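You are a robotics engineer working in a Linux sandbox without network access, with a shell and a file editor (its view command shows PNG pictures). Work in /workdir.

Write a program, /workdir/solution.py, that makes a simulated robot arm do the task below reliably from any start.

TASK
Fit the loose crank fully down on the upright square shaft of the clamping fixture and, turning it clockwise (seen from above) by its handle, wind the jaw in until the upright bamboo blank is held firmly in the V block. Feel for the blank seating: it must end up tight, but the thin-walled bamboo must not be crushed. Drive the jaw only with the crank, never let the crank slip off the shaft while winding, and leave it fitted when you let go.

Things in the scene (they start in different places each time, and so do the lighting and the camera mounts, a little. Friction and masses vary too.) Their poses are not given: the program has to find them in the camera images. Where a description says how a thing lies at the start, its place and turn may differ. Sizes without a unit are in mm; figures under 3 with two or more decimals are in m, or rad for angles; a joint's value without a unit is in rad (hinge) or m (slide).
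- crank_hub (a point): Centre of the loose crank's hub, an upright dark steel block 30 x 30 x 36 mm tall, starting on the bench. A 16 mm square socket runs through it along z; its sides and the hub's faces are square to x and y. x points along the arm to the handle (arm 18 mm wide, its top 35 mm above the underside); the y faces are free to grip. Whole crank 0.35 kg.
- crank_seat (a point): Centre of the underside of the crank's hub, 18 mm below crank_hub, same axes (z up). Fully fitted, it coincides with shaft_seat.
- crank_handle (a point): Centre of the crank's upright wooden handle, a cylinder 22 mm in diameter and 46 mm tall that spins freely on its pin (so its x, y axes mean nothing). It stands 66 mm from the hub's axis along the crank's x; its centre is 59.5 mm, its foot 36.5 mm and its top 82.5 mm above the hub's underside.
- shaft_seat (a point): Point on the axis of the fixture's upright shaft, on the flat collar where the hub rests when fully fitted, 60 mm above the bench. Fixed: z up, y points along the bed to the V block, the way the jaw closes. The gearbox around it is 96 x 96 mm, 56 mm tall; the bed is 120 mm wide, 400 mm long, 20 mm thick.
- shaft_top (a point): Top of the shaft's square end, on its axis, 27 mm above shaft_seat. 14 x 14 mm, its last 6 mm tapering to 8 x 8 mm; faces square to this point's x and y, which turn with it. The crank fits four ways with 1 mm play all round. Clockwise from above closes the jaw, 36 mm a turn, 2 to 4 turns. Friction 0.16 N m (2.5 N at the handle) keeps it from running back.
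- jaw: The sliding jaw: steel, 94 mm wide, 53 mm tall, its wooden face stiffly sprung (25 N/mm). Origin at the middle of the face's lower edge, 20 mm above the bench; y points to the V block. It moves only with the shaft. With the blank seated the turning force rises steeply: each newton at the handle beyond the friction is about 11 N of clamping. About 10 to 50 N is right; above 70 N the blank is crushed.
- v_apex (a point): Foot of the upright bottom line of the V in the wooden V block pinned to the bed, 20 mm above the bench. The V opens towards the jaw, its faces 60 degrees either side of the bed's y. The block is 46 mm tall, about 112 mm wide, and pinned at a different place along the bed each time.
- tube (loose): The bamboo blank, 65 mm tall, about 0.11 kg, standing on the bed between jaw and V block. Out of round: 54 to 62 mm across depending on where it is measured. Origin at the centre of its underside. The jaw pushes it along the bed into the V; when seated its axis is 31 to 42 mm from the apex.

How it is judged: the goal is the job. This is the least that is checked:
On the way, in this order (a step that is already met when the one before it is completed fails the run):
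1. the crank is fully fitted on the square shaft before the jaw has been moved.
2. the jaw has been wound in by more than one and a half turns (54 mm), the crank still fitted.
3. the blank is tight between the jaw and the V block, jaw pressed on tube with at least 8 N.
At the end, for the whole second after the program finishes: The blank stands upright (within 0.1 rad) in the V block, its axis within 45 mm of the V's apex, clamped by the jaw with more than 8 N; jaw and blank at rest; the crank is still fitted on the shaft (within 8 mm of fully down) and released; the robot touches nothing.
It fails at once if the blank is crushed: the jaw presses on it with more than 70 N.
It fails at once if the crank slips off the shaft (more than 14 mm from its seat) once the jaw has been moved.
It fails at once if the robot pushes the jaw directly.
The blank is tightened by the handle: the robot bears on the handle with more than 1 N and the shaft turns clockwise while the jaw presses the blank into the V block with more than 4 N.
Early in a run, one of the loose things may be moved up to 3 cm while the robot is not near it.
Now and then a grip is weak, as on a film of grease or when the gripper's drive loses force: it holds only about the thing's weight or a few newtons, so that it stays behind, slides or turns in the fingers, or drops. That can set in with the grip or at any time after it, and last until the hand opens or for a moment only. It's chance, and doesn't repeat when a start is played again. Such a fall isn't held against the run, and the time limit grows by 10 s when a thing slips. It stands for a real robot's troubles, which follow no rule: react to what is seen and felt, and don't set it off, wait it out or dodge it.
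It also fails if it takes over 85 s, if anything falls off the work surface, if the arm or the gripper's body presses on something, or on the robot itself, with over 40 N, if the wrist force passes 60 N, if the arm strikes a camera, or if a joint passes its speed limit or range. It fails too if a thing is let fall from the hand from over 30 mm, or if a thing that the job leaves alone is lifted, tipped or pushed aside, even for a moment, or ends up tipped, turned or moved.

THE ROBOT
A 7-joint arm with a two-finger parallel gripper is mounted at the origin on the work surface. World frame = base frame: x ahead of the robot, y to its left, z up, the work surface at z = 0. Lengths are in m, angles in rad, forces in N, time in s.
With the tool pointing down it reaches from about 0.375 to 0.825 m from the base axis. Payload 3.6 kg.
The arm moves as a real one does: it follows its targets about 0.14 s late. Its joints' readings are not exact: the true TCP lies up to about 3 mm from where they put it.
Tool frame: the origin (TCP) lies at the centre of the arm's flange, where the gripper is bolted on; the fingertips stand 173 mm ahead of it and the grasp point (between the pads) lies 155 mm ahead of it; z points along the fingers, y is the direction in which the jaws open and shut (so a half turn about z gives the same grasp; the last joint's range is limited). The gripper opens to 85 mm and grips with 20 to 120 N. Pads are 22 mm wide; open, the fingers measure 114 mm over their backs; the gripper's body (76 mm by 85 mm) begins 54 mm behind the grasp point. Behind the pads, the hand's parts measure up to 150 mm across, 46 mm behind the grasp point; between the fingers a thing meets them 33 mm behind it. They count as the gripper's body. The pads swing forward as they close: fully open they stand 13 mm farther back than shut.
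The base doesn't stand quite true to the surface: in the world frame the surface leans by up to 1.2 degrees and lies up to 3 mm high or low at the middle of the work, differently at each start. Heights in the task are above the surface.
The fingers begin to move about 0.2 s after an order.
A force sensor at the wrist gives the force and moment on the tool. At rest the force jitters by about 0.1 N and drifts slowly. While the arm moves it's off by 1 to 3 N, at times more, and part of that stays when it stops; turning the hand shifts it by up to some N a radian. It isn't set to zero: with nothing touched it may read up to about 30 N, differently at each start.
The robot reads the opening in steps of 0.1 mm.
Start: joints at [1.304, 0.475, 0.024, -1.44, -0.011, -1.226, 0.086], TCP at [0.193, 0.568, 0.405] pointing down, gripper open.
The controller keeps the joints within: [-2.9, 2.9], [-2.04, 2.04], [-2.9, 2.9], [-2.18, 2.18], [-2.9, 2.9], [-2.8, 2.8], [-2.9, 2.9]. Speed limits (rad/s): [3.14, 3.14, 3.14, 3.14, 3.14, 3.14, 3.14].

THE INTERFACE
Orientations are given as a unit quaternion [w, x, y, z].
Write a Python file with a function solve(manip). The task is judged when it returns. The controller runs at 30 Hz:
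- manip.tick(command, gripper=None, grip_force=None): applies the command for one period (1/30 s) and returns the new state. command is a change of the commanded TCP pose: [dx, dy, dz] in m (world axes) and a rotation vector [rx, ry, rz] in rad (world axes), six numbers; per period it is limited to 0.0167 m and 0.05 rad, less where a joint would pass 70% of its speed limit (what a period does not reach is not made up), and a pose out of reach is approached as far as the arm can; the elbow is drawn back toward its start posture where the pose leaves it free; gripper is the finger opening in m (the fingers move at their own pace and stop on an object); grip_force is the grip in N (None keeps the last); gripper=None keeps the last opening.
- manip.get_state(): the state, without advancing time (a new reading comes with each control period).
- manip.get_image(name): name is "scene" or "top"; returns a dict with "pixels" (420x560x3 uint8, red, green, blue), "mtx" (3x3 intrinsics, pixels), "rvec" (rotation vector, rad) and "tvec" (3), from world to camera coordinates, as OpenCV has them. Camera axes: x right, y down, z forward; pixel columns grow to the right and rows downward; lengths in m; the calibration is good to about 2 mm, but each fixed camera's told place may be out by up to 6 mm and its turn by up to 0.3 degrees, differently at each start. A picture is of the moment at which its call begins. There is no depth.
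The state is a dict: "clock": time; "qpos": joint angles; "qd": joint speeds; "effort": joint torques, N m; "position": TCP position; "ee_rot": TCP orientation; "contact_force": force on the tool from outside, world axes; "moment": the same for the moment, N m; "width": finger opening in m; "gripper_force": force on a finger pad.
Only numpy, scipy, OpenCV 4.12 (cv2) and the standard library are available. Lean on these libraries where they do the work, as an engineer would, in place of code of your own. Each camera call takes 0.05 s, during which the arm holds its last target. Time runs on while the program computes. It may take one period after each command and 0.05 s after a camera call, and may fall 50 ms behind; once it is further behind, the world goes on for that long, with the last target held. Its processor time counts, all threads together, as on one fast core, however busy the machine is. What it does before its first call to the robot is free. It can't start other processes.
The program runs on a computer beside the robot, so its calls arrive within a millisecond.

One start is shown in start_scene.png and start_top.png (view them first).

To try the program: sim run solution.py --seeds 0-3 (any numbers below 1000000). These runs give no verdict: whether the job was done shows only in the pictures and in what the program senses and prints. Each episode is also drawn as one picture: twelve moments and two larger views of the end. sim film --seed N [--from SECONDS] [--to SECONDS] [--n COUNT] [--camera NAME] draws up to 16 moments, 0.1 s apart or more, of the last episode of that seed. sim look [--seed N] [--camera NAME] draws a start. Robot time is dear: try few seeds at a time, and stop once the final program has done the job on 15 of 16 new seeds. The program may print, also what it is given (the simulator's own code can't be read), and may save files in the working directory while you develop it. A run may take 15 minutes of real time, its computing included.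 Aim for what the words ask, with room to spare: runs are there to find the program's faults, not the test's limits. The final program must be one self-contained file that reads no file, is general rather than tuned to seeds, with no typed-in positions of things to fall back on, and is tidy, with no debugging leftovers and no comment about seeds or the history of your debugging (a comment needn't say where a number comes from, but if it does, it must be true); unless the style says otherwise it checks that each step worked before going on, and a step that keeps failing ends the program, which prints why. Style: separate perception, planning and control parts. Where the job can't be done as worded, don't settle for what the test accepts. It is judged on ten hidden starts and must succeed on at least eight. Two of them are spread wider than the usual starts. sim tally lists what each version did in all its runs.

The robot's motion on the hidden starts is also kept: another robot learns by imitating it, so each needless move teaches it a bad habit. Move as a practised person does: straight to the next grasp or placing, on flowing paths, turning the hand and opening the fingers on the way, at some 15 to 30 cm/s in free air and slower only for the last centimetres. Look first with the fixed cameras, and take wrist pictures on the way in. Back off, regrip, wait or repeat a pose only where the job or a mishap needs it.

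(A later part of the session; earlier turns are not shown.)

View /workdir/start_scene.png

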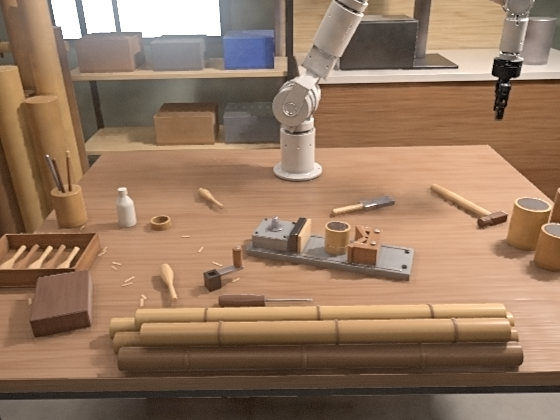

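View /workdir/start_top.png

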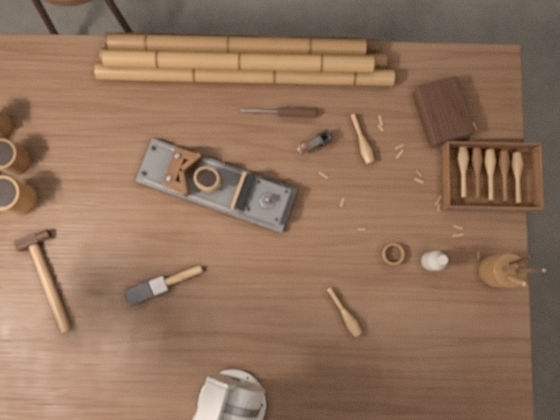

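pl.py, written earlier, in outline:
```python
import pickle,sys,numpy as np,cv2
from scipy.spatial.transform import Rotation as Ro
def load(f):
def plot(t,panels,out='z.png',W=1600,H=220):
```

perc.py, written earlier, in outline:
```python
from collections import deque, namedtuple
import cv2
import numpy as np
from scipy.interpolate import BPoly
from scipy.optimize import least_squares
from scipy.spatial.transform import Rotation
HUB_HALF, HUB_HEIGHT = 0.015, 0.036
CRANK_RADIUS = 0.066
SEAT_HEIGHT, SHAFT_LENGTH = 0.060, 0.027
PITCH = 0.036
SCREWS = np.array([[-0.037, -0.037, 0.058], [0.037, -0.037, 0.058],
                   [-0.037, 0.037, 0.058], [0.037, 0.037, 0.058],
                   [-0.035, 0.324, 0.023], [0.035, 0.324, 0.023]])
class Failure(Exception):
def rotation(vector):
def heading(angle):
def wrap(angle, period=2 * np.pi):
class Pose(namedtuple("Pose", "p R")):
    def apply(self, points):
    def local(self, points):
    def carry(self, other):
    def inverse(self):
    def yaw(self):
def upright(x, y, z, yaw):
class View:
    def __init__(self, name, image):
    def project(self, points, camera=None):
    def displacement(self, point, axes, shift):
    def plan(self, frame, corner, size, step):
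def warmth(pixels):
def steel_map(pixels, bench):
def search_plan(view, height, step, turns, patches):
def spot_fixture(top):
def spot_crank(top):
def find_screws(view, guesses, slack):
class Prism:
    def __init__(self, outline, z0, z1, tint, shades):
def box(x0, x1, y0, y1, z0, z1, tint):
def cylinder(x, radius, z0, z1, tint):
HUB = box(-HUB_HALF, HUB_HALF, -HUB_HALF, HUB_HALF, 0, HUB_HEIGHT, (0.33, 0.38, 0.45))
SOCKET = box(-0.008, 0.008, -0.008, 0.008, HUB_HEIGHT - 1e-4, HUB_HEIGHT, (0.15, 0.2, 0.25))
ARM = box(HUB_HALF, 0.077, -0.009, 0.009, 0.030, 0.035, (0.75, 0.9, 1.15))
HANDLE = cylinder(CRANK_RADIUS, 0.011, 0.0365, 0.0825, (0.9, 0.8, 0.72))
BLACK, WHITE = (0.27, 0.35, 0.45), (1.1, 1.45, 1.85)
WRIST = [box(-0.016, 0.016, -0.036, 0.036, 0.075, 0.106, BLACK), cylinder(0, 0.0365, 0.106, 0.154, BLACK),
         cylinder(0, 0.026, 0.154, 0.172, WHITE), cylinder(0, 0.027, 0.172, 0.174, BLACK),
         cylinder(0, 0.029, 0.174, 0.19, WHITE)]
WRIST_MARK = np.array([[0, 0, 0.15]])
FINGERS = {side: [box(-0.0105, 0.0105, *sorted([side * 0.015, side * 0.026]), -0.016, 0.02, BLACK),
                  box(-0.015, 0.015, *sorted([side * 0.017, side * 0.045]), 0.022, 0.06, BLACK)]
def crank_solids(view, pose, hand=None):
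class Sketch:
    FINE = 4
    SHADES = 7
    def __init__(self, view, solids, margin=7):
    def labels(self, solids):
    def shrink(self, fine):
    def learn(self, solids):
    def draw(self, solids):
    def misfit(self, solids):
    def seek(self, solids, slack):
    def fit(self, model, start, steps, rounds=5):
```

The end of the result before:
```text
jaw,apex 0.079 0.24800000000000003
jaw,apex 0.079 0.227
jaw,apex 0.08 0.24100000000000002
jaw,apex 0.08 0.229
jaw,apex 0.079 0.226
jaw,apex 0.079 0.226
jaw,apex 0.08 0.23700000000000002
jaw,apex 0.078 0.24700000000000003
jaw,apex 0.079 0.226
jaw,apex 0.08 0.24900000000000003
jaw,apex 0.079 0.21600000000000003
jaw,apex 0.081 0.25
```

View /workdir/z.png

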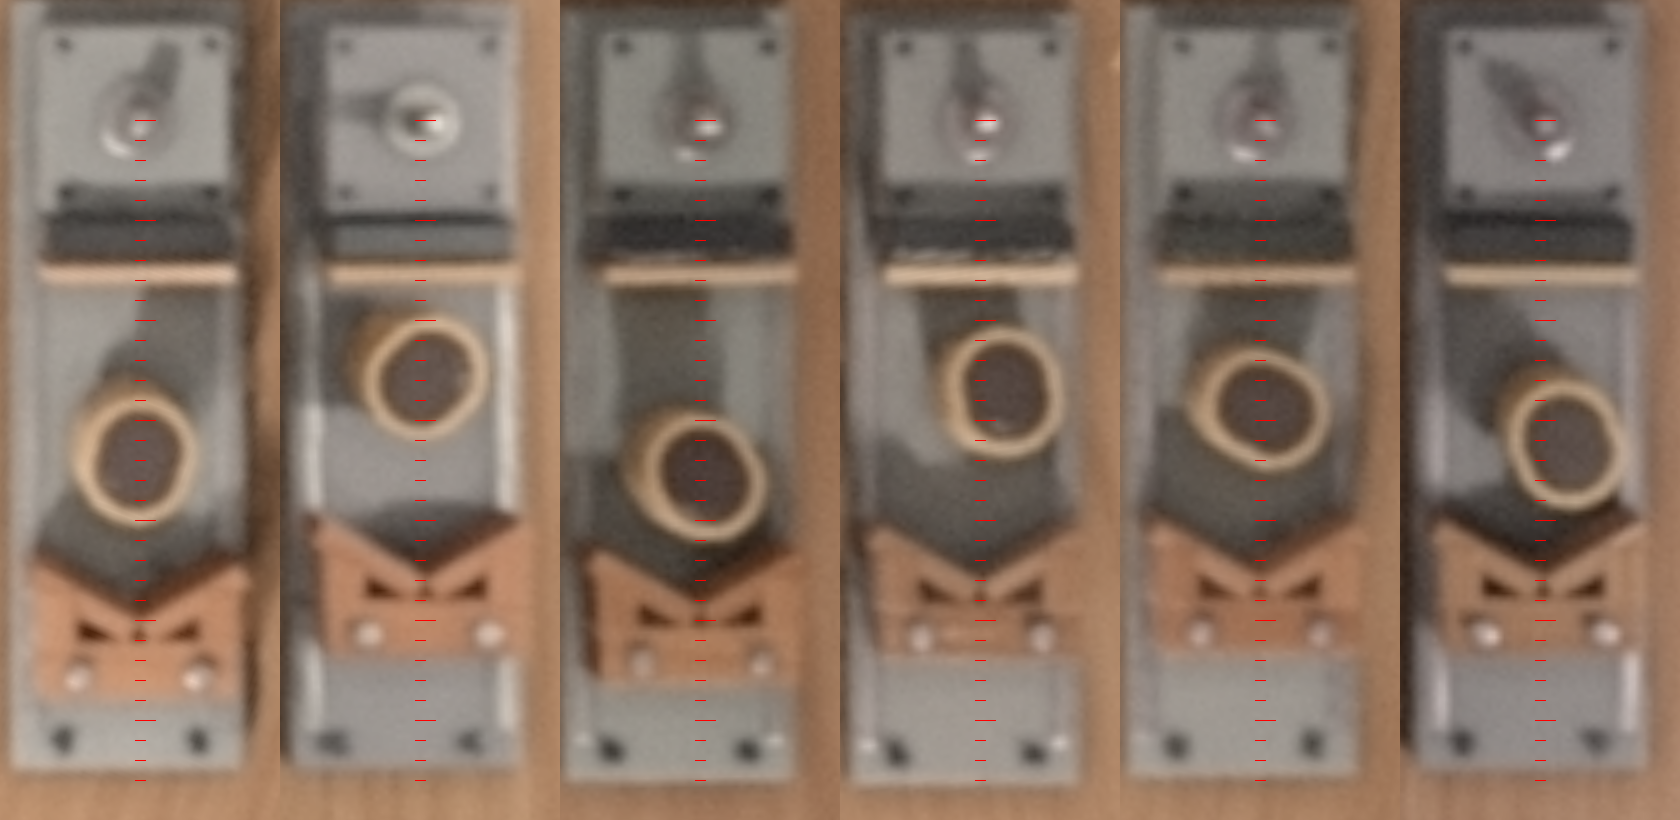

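```bash
cd /workdir; cat perc.py ctl.py log.py > dev.py; sim run dev.py --seeds 0-2
```

```text
seed 0: ran (25.4 s, 0.42 s of it while the program computed)
  peaks (forces smoothed over 0.04 s; joint_speed as a share of its limit): {'wrist_N': 20.45, 'joint_speed': 0.31}
  printed:
    jaw,apex 0.079 0.24800000000000003
    crank top [ 0.5631 -0.3427  1.8237] [-0.0009  0.0053 -0.0089] 0.60601974
    crank scene [ 0.5661 -0.3425  1.826 ] [0.0031 0.0002 0.0023] 0.75684637
    hand [ 0.0022 -0.0022] [ 0.0022 -0.0026] 0.63769346
    crank scene [ 0.5692 -0.3615  1.8311] [ 0.0037 -0.0168  0.0061] 0.7616564
    picked 5.7667 0.02889 [-0.2853  0.9759  4.6879 -0.0278  0.0397  0.0045]
    hand [ 0.     -0.0023] [ 0.0012 -0.0019] 0.6943744
    grip [-0.0043 -0.0125  0.1232] [-0.0025 -0.0099  0.    ] 0.6248874
    fit 7.7333 [-0.0008 -0.     -0.0365  0.114  -0.0427 -0.0005]
    pressed 10.65 0.0004425679512284342 [-0.0022 -0.0001  0.0004] [-0.9582  0.1851  8.56   -0.0608  0.3242  0.009 ]
    handle 12.2167 0.02079 [-0.2221 -0.2579  0.121  -0.1465  0.0301 -0.0002]
    tight 22.75 0.06326210511417237 3.00599827770209 2.814984251534501
       held 6.053074748390987
    on shaft [ -0.0004  -0.0017 -17.1891] -17.23251607581872 0.78144646
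    [ -0.0017 -17.1891]
    log 306813
seed 1: ran (25.95 s, 0.47 s of it while the program computed)
  peaks (forces smoothed over 0.04 s; joint_speed as a share of its limit): {'wrist_N': 12.1, 'joint_speed': 0.23}
  printed:
    jaw,apex 0.079 0.227
    crank top [ 0.4781 -0.424   0.5947] [ 0.0021 -0.004   0.0711] 0.6564916
    crank scene [ 0.4767 -0.424   0.5911] [-0.0015  0.0001 -0.0036] 0.6236432
    hand [0.0046 0.    ] [ 0.0044 -0.0011] 0.7659352
    crank scene [ 0.5026 -0.4376  0.591 ] [ 0.0239 -0.0095 -0.0029] 0.6252297
    picked 5.9667 0.02889 [-0.4461  1.3517  9.6986  0.033  -0.0396 -0.0057]
    hand [ 0.0021 -0.0021] [ 0.0009 -0.0028] 0.75593626
    grip [-0.007  -0.0092  0.1002] [-0.0032 -0.0085  0.    ] 0.5063448
    fit 8.3667 [-0.0006  0.0028 -0.04    0.0968  0.0038 -0.0015]
    pressed 10.5667 0.0008235911798730733 [0.0002 0.0005 0.0008] [-2.5315 -0.6494  6.5828 -0.1592  0.641   0.0067]
    handle 12.1333 0.02079 [ 0.5019 -0.7723  0.0787 -0.1015  0.0013  0.0026]
    tight 23.3 0.05623893222016249 2.871814392195637 2.8761324453425243
       held 5.846995231841526
    on shaft [ -0.0006  -0.0019 -14.3323] -14.408471860864637 0.69724786
    [ -0.0019 -14.3323]
    log 7f53a3
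seed 2: ran (7.5 s, 0.42 s of it while the program computed)
  peaks (forces smoothed over 0.04 s; joint_speed as a share of its limit): {'wrist_N': 14.55, 'joint_speed': 0.23}
  printed:
    jaw,apex 0.08 0.24100000000000002
    crank top [ 0.4835 -0.3227  0.9971] [-0.0005  0.0013 -0.0501] 0.623119
    crank scene [ 0.4847 -0.3205  0.9644] [ 0.0012  0.0023 -0.0327] 0.6757592
    hand [ 0.0024 -0.0024] [ 0.0027 -0.0024] 0.5826273
    crank scene [ 0.4991 -0.3136  0.9672] [ 0.0153  0.0111 -0.0181] 0.67474496
    picked 5.6333 0.02889 [ 0.0143  1.3845 11.4573  0.2151 -0.1044  0.0006]
    Stopped: dropped
    log bb1556
seed 0 drawn, picture: /workdir/pics/film_17_0.png
seed 1 drawn, picture: /workdir/pics/film_17_1.png
seed 2 drawn, picture: /workdir/pics/film_17_2.png
3 run
```

View /workdir/pics/film_17_0.png

```bash
cd /workdir; cat > pw.py <<'E'
import sys,numpy as np
from pl import plot
L=np.load(f'data/run_{sys.argv[1]}.npy')
plot(L[:,0],[('gap',L[:,1]*1e3),('pull,fric,rise',L[:,2:5]),('radial,z',L[:,5:7]),('speed',L[:,7]),('cx,cy,r,lift',(L[:,8:12]-L[0,8:12])*1e3)],sys.argv[2],H=200)
E
python3 pw.py 306813 a.png; python3 pw.py 7f53a3 b.png; python3 pl.py data/run_bb1556.pkl 4 8 c.png; python3 pl.py data/run_306813.pkl 4 13 d.png; sim film --seed 2 --from 5.5 --to 7.4 --n 12; for n in 306813 7f53a3 bb1556; do cp data/run_$n.pkl data/a_$n.pkl; done
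```

View /workdir/a.png

View /workdir/c.png

View /workdir/d.png

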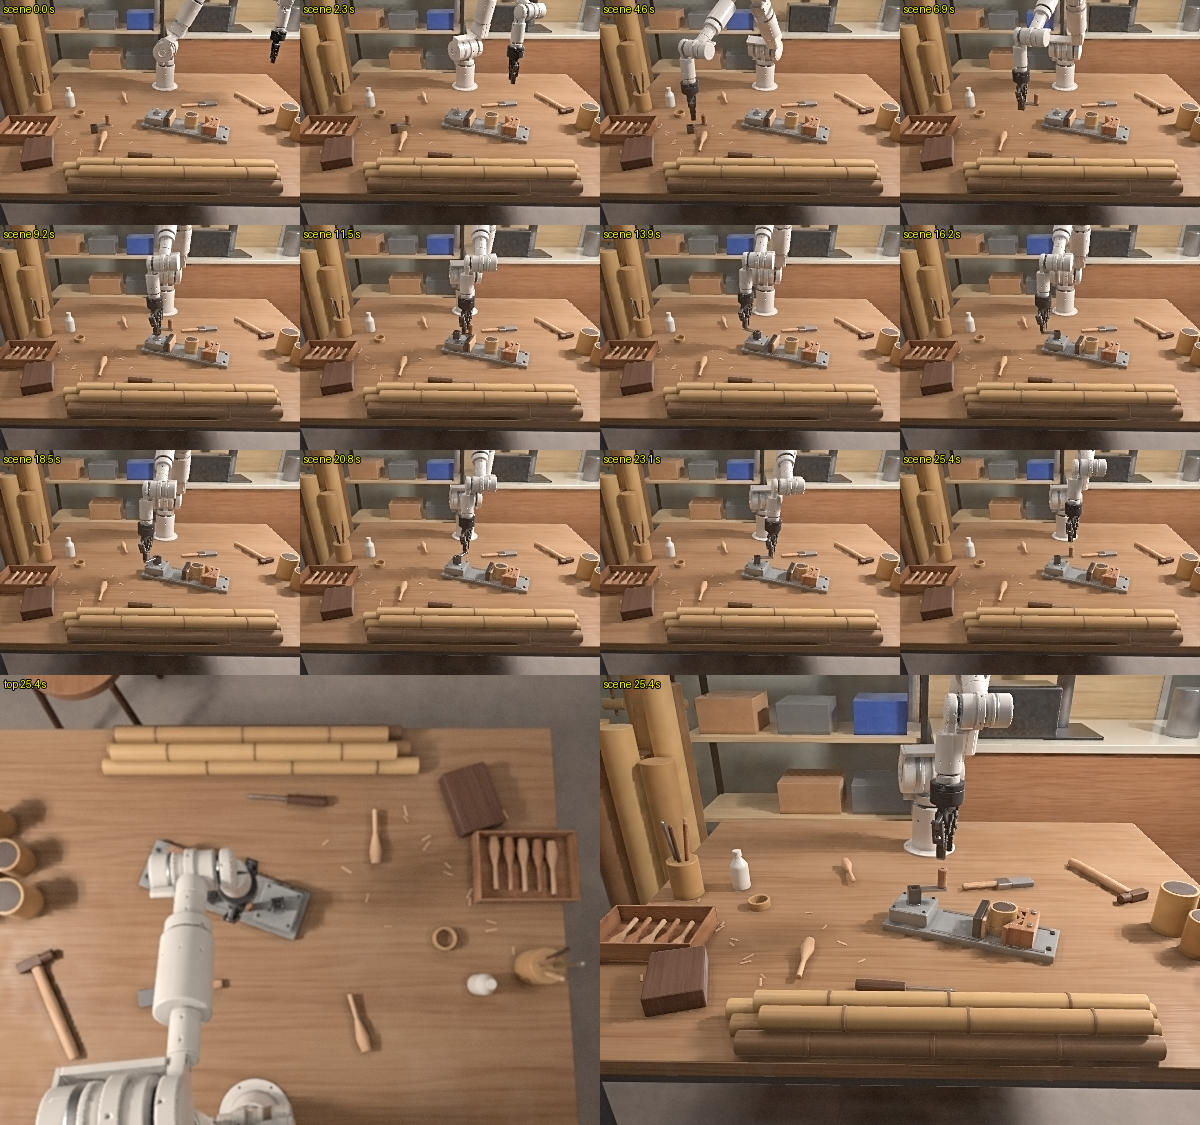

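```text
picture: /workdir/pics/part_0_2.png
```

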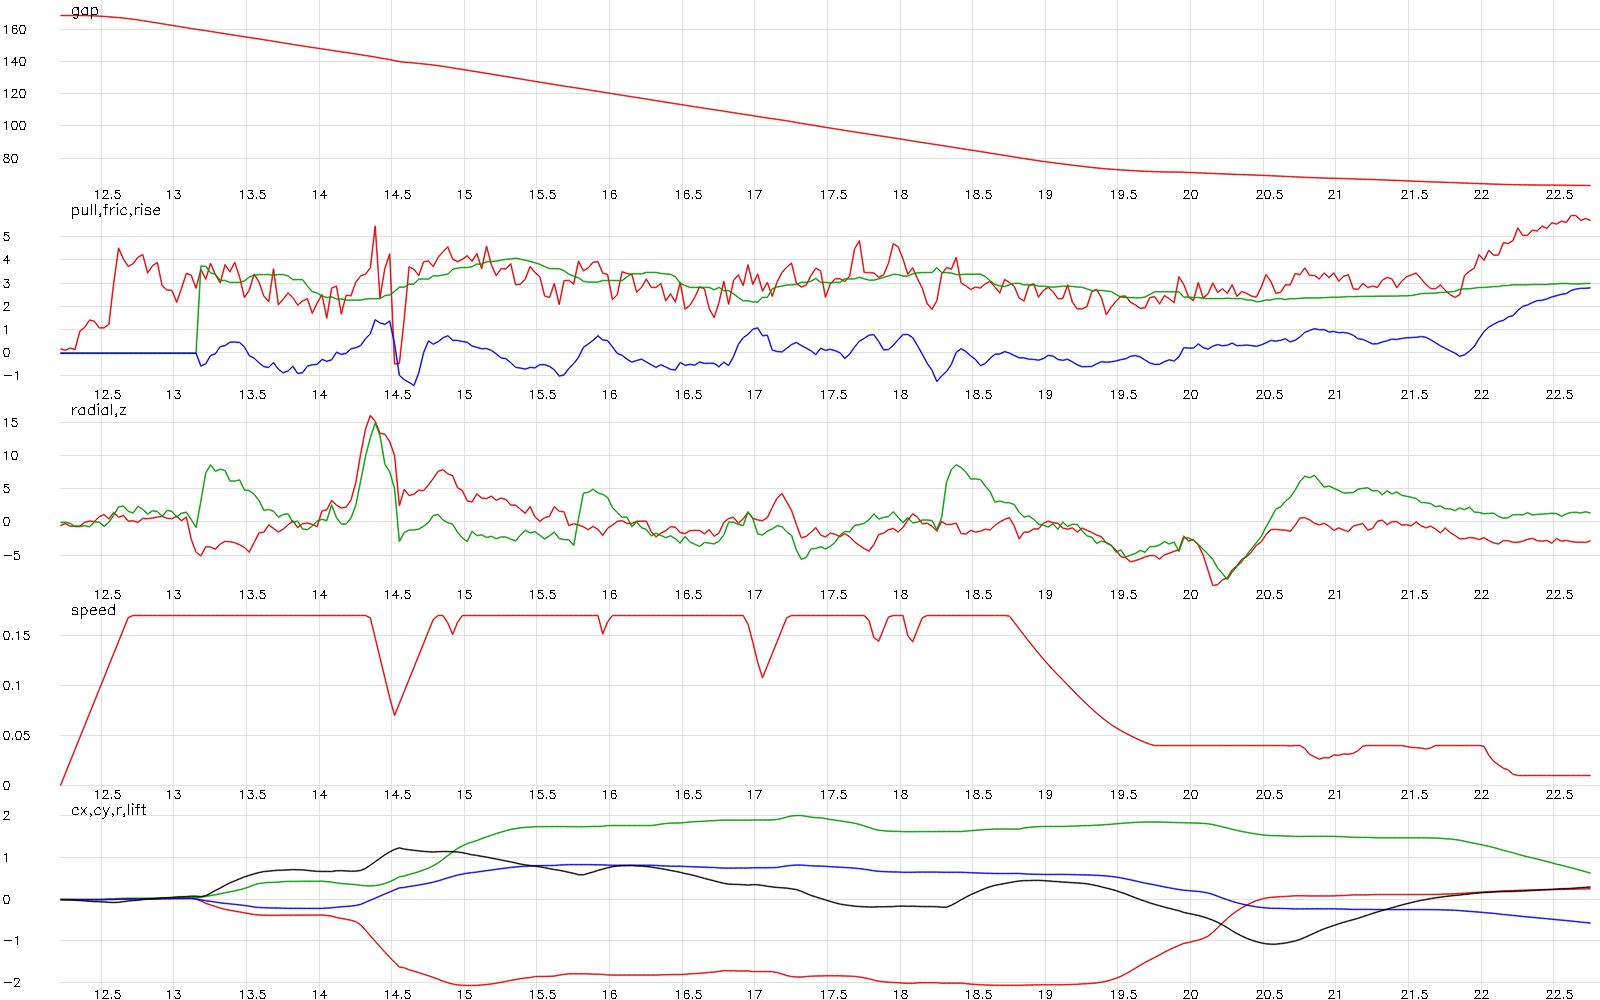

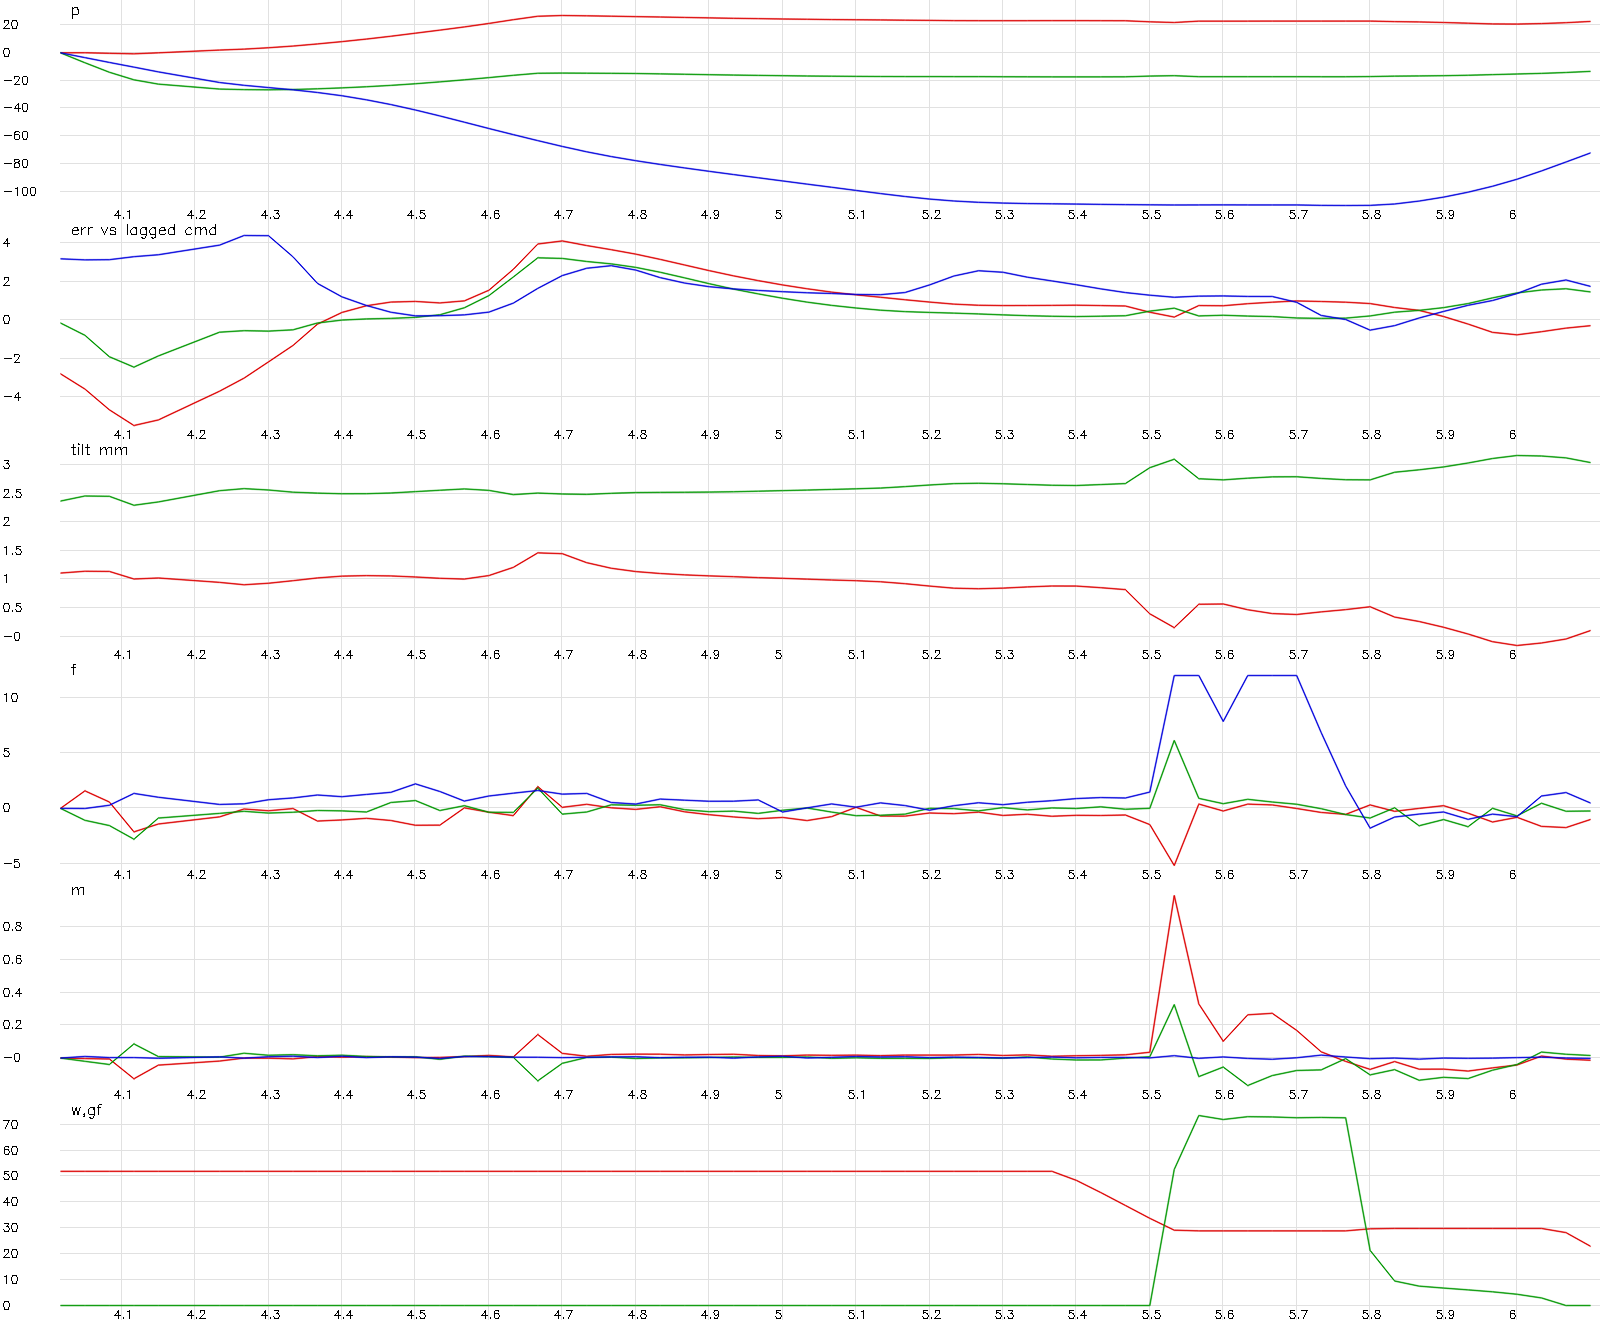

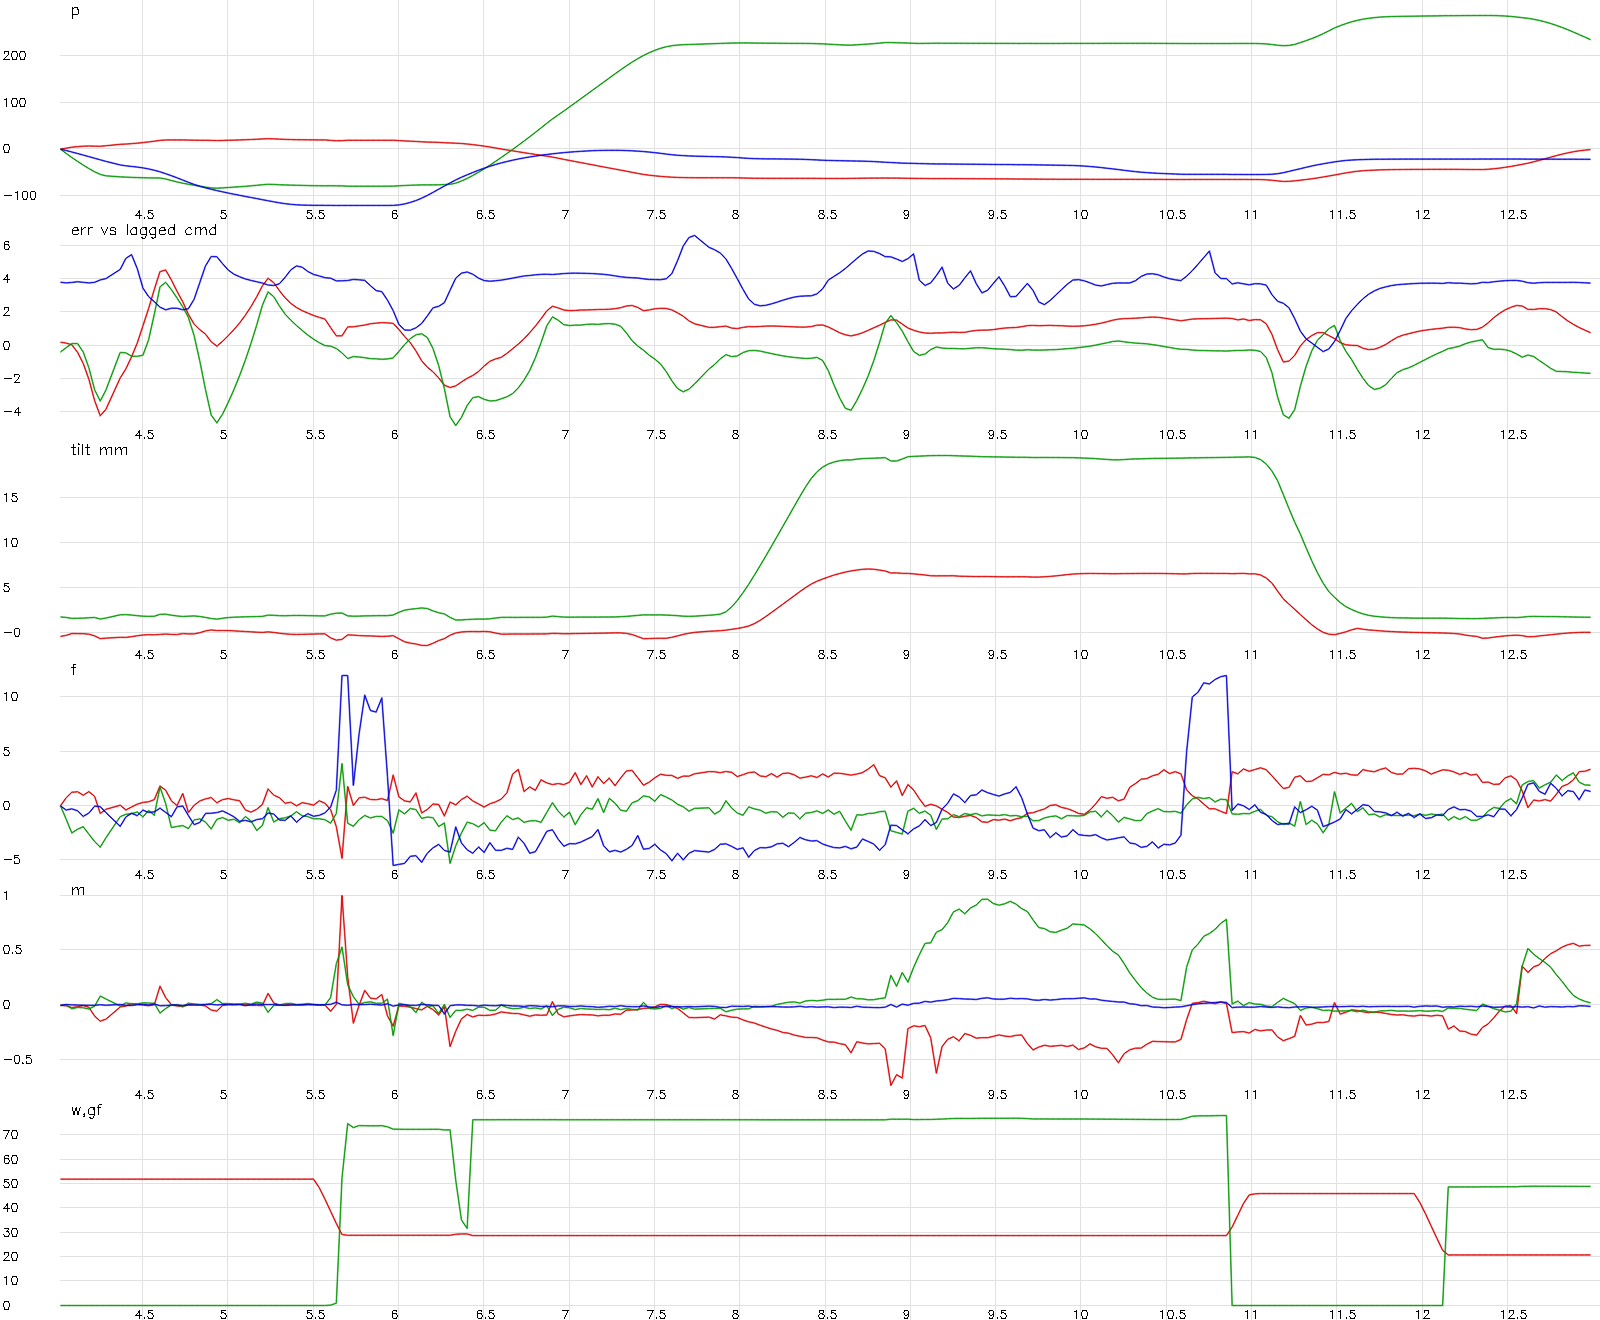

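View /workdir/pics/part_0_2.png

```bash
cd /workdir; cat > rp.py <<'E'
import time,pickle,sys,perc
from perc import *
from pl import load
np.set_printoptions(precision=4,suppress=True,linewidth=200)
class M:
    def get_image(s,n): return s.im
def hand(st,yaw):
    R=Rotation.from_quat(st['ee_rot'],scalar_first=True).as_matrix()@np.diag([1,-1,-1]);h=Pose(st['position']-.155*R[:,2],R)
    return h if abs(wrap(h.yaw-yaw))<1.57 else Pose(h.p,R@rotation([0,0,np.pi]))
T=[];of=Sketch.fit
def fit(s,model,*a):
    x=of(s,model,*a);s.learn(model(x));dr=s.draw(model(x));syn=255*dr[...,:3]+(1-dr[...,3:])*s.background
    t=np.zeros((2,70,70,3))
    for k,im in enumerate((s.picture,syn)): im=im[:70,:70];t[k,:im.shape[0],:im.shape[1]]=im
    T.append(cv2.resize((np.hstack(t).clip(0,255)/255)**.7*255,None,fx=5,fy=5,interpolation=cv2.INTER_CUBIC));return x
Sketch.fit=fit
if __name__=='__main__':
  rows=[]
  for f in sys.argv[1:]:
    D,I=load(f);m=M();e=Eyes(m);a,b=View('top',I[0][2]),View('scene',I[1][2]);e.find_fixture(a,b);e.find_crank(a,b)
    m.im=I[2][2];e.follow_crank(hand(I[2][1],0))
    k=np.argmax(D['gripper_force']>30)+3;st={'position':D['position'][k],'ee_rot':D['ee_rot'][k]}
    ft=e.fixture.yaw+1.57;ft+=np.pi*(abs(wrap(ft-e.crank.yaw))>1.571)
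    m.im=I[3][2];g=e.check_grip(hand(I[3][1],ft),hand(st,e.crank.yaw));rows.append(np.hstack(T[-2:]))
    print(D['gripper_force'][k:k+80].round())
  cv2.imwrite('z.png',np.vstack(rows)[...,::-1].clip(0,255).astype(np.uint8))
E
python3 rp.py data/a_306813.pkl data/a_7f53a3.pkl
```

View /workdir/z.png

View /workdir/b.png

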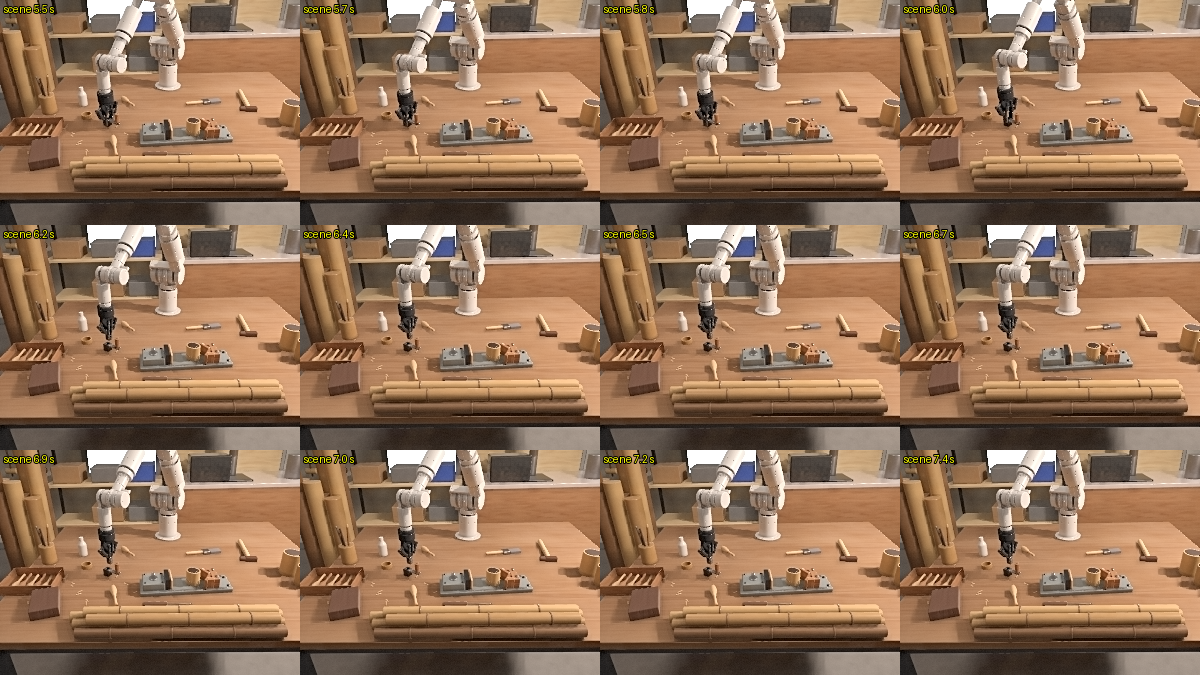

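```text
jaw,apex 0.079 0.24800000000000003
crank top [ 0.5631 -0.3427  1.8237] [-0.0009  0.0053 -0.0089] 0.60601974
crank scene [ 0.5661 -0.3425  1.826 ] [0.0031 0.0002 0.0023] 0.75684637
hand [ 0.0022 -0.0022] [ 0.0022 -0.0026] 0.63769346
crank scene [ 0.5692 -0.3615  1.8311] [ 0.0037 -0.0168  0.0061] 0.7616564
hand [ 0.     -0.0023] [ 0.0012 -0.0019] 0.6943744
grip [-0.0043 -0.0125  0.1232] [-0.0025 -0.0099  0.    ] 0.6248874
[74. 74. 74. 74. 74. 73. 73. 72. 72. 72. 72. 72. 72. 72. 72. 72. 72. 51. 35. 32. 76. 76. 76. 76. 76. 76. 76. 76. 76. 76. 76. 76. 76. 76. 76. 76. 76. 76. 76. 76. 76. 76. 76. 76. 76. 76. 76. 76. 76.
 76. 76. 76. 76. 76. 76. 76. 76. 76. 76. 76. 76. 76. 76. 76. 76. 76. 76. 76. 76. 76. 76. 76. 76. 76. 76. 76. 76. 76. 76. 76.]
jaw,apex 0.079 0.227
crank top [ 0.4781 -0.424   0.5947] [ 0.0021 -0.004   0.0711] 0.6564916
crank scene [ 0.4767 -0.424   0.5911] [-0.0015  0.0001 -0.0036] 0.6236432
hand [0.0046 0.    ] [ 0.0044 -0.0011] 0.7659352
crank scene [ 0.5026 -0.4376  0.591 ] [ 0.0239 -0.0095 -0.0029] 0.6252297
hand [ 0.0021 -0.0021] [ 0.0009 -0.0028] 0.75593626
grip [-0.007  -0.0092  0.1002] [-0.0032 -0.0085  0.    ] 0.5063448
[75. 75. 75. 75. 74. 73. 73. 73. 73. 73. 73. 73. 73. 73. 73. 73. 73. 73. 73. 73. 73. 73. 73. 73. 73. 73. 73. 73. 73. 73. 73. 73. 73. 73. 73. 73. 73. 73. 73. 73. 73. 73. 73. 73. 73. 73. 73. 73. 73.
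 73. 73. 73. 73. 73. 73. 73. 73. 73. 73. 73. 73. 73. 73. 73. 73. 73. 73. 73. 73. 73. 73. 73. 73. 73. 73. 73. 73. 73. 73. 73.]
```

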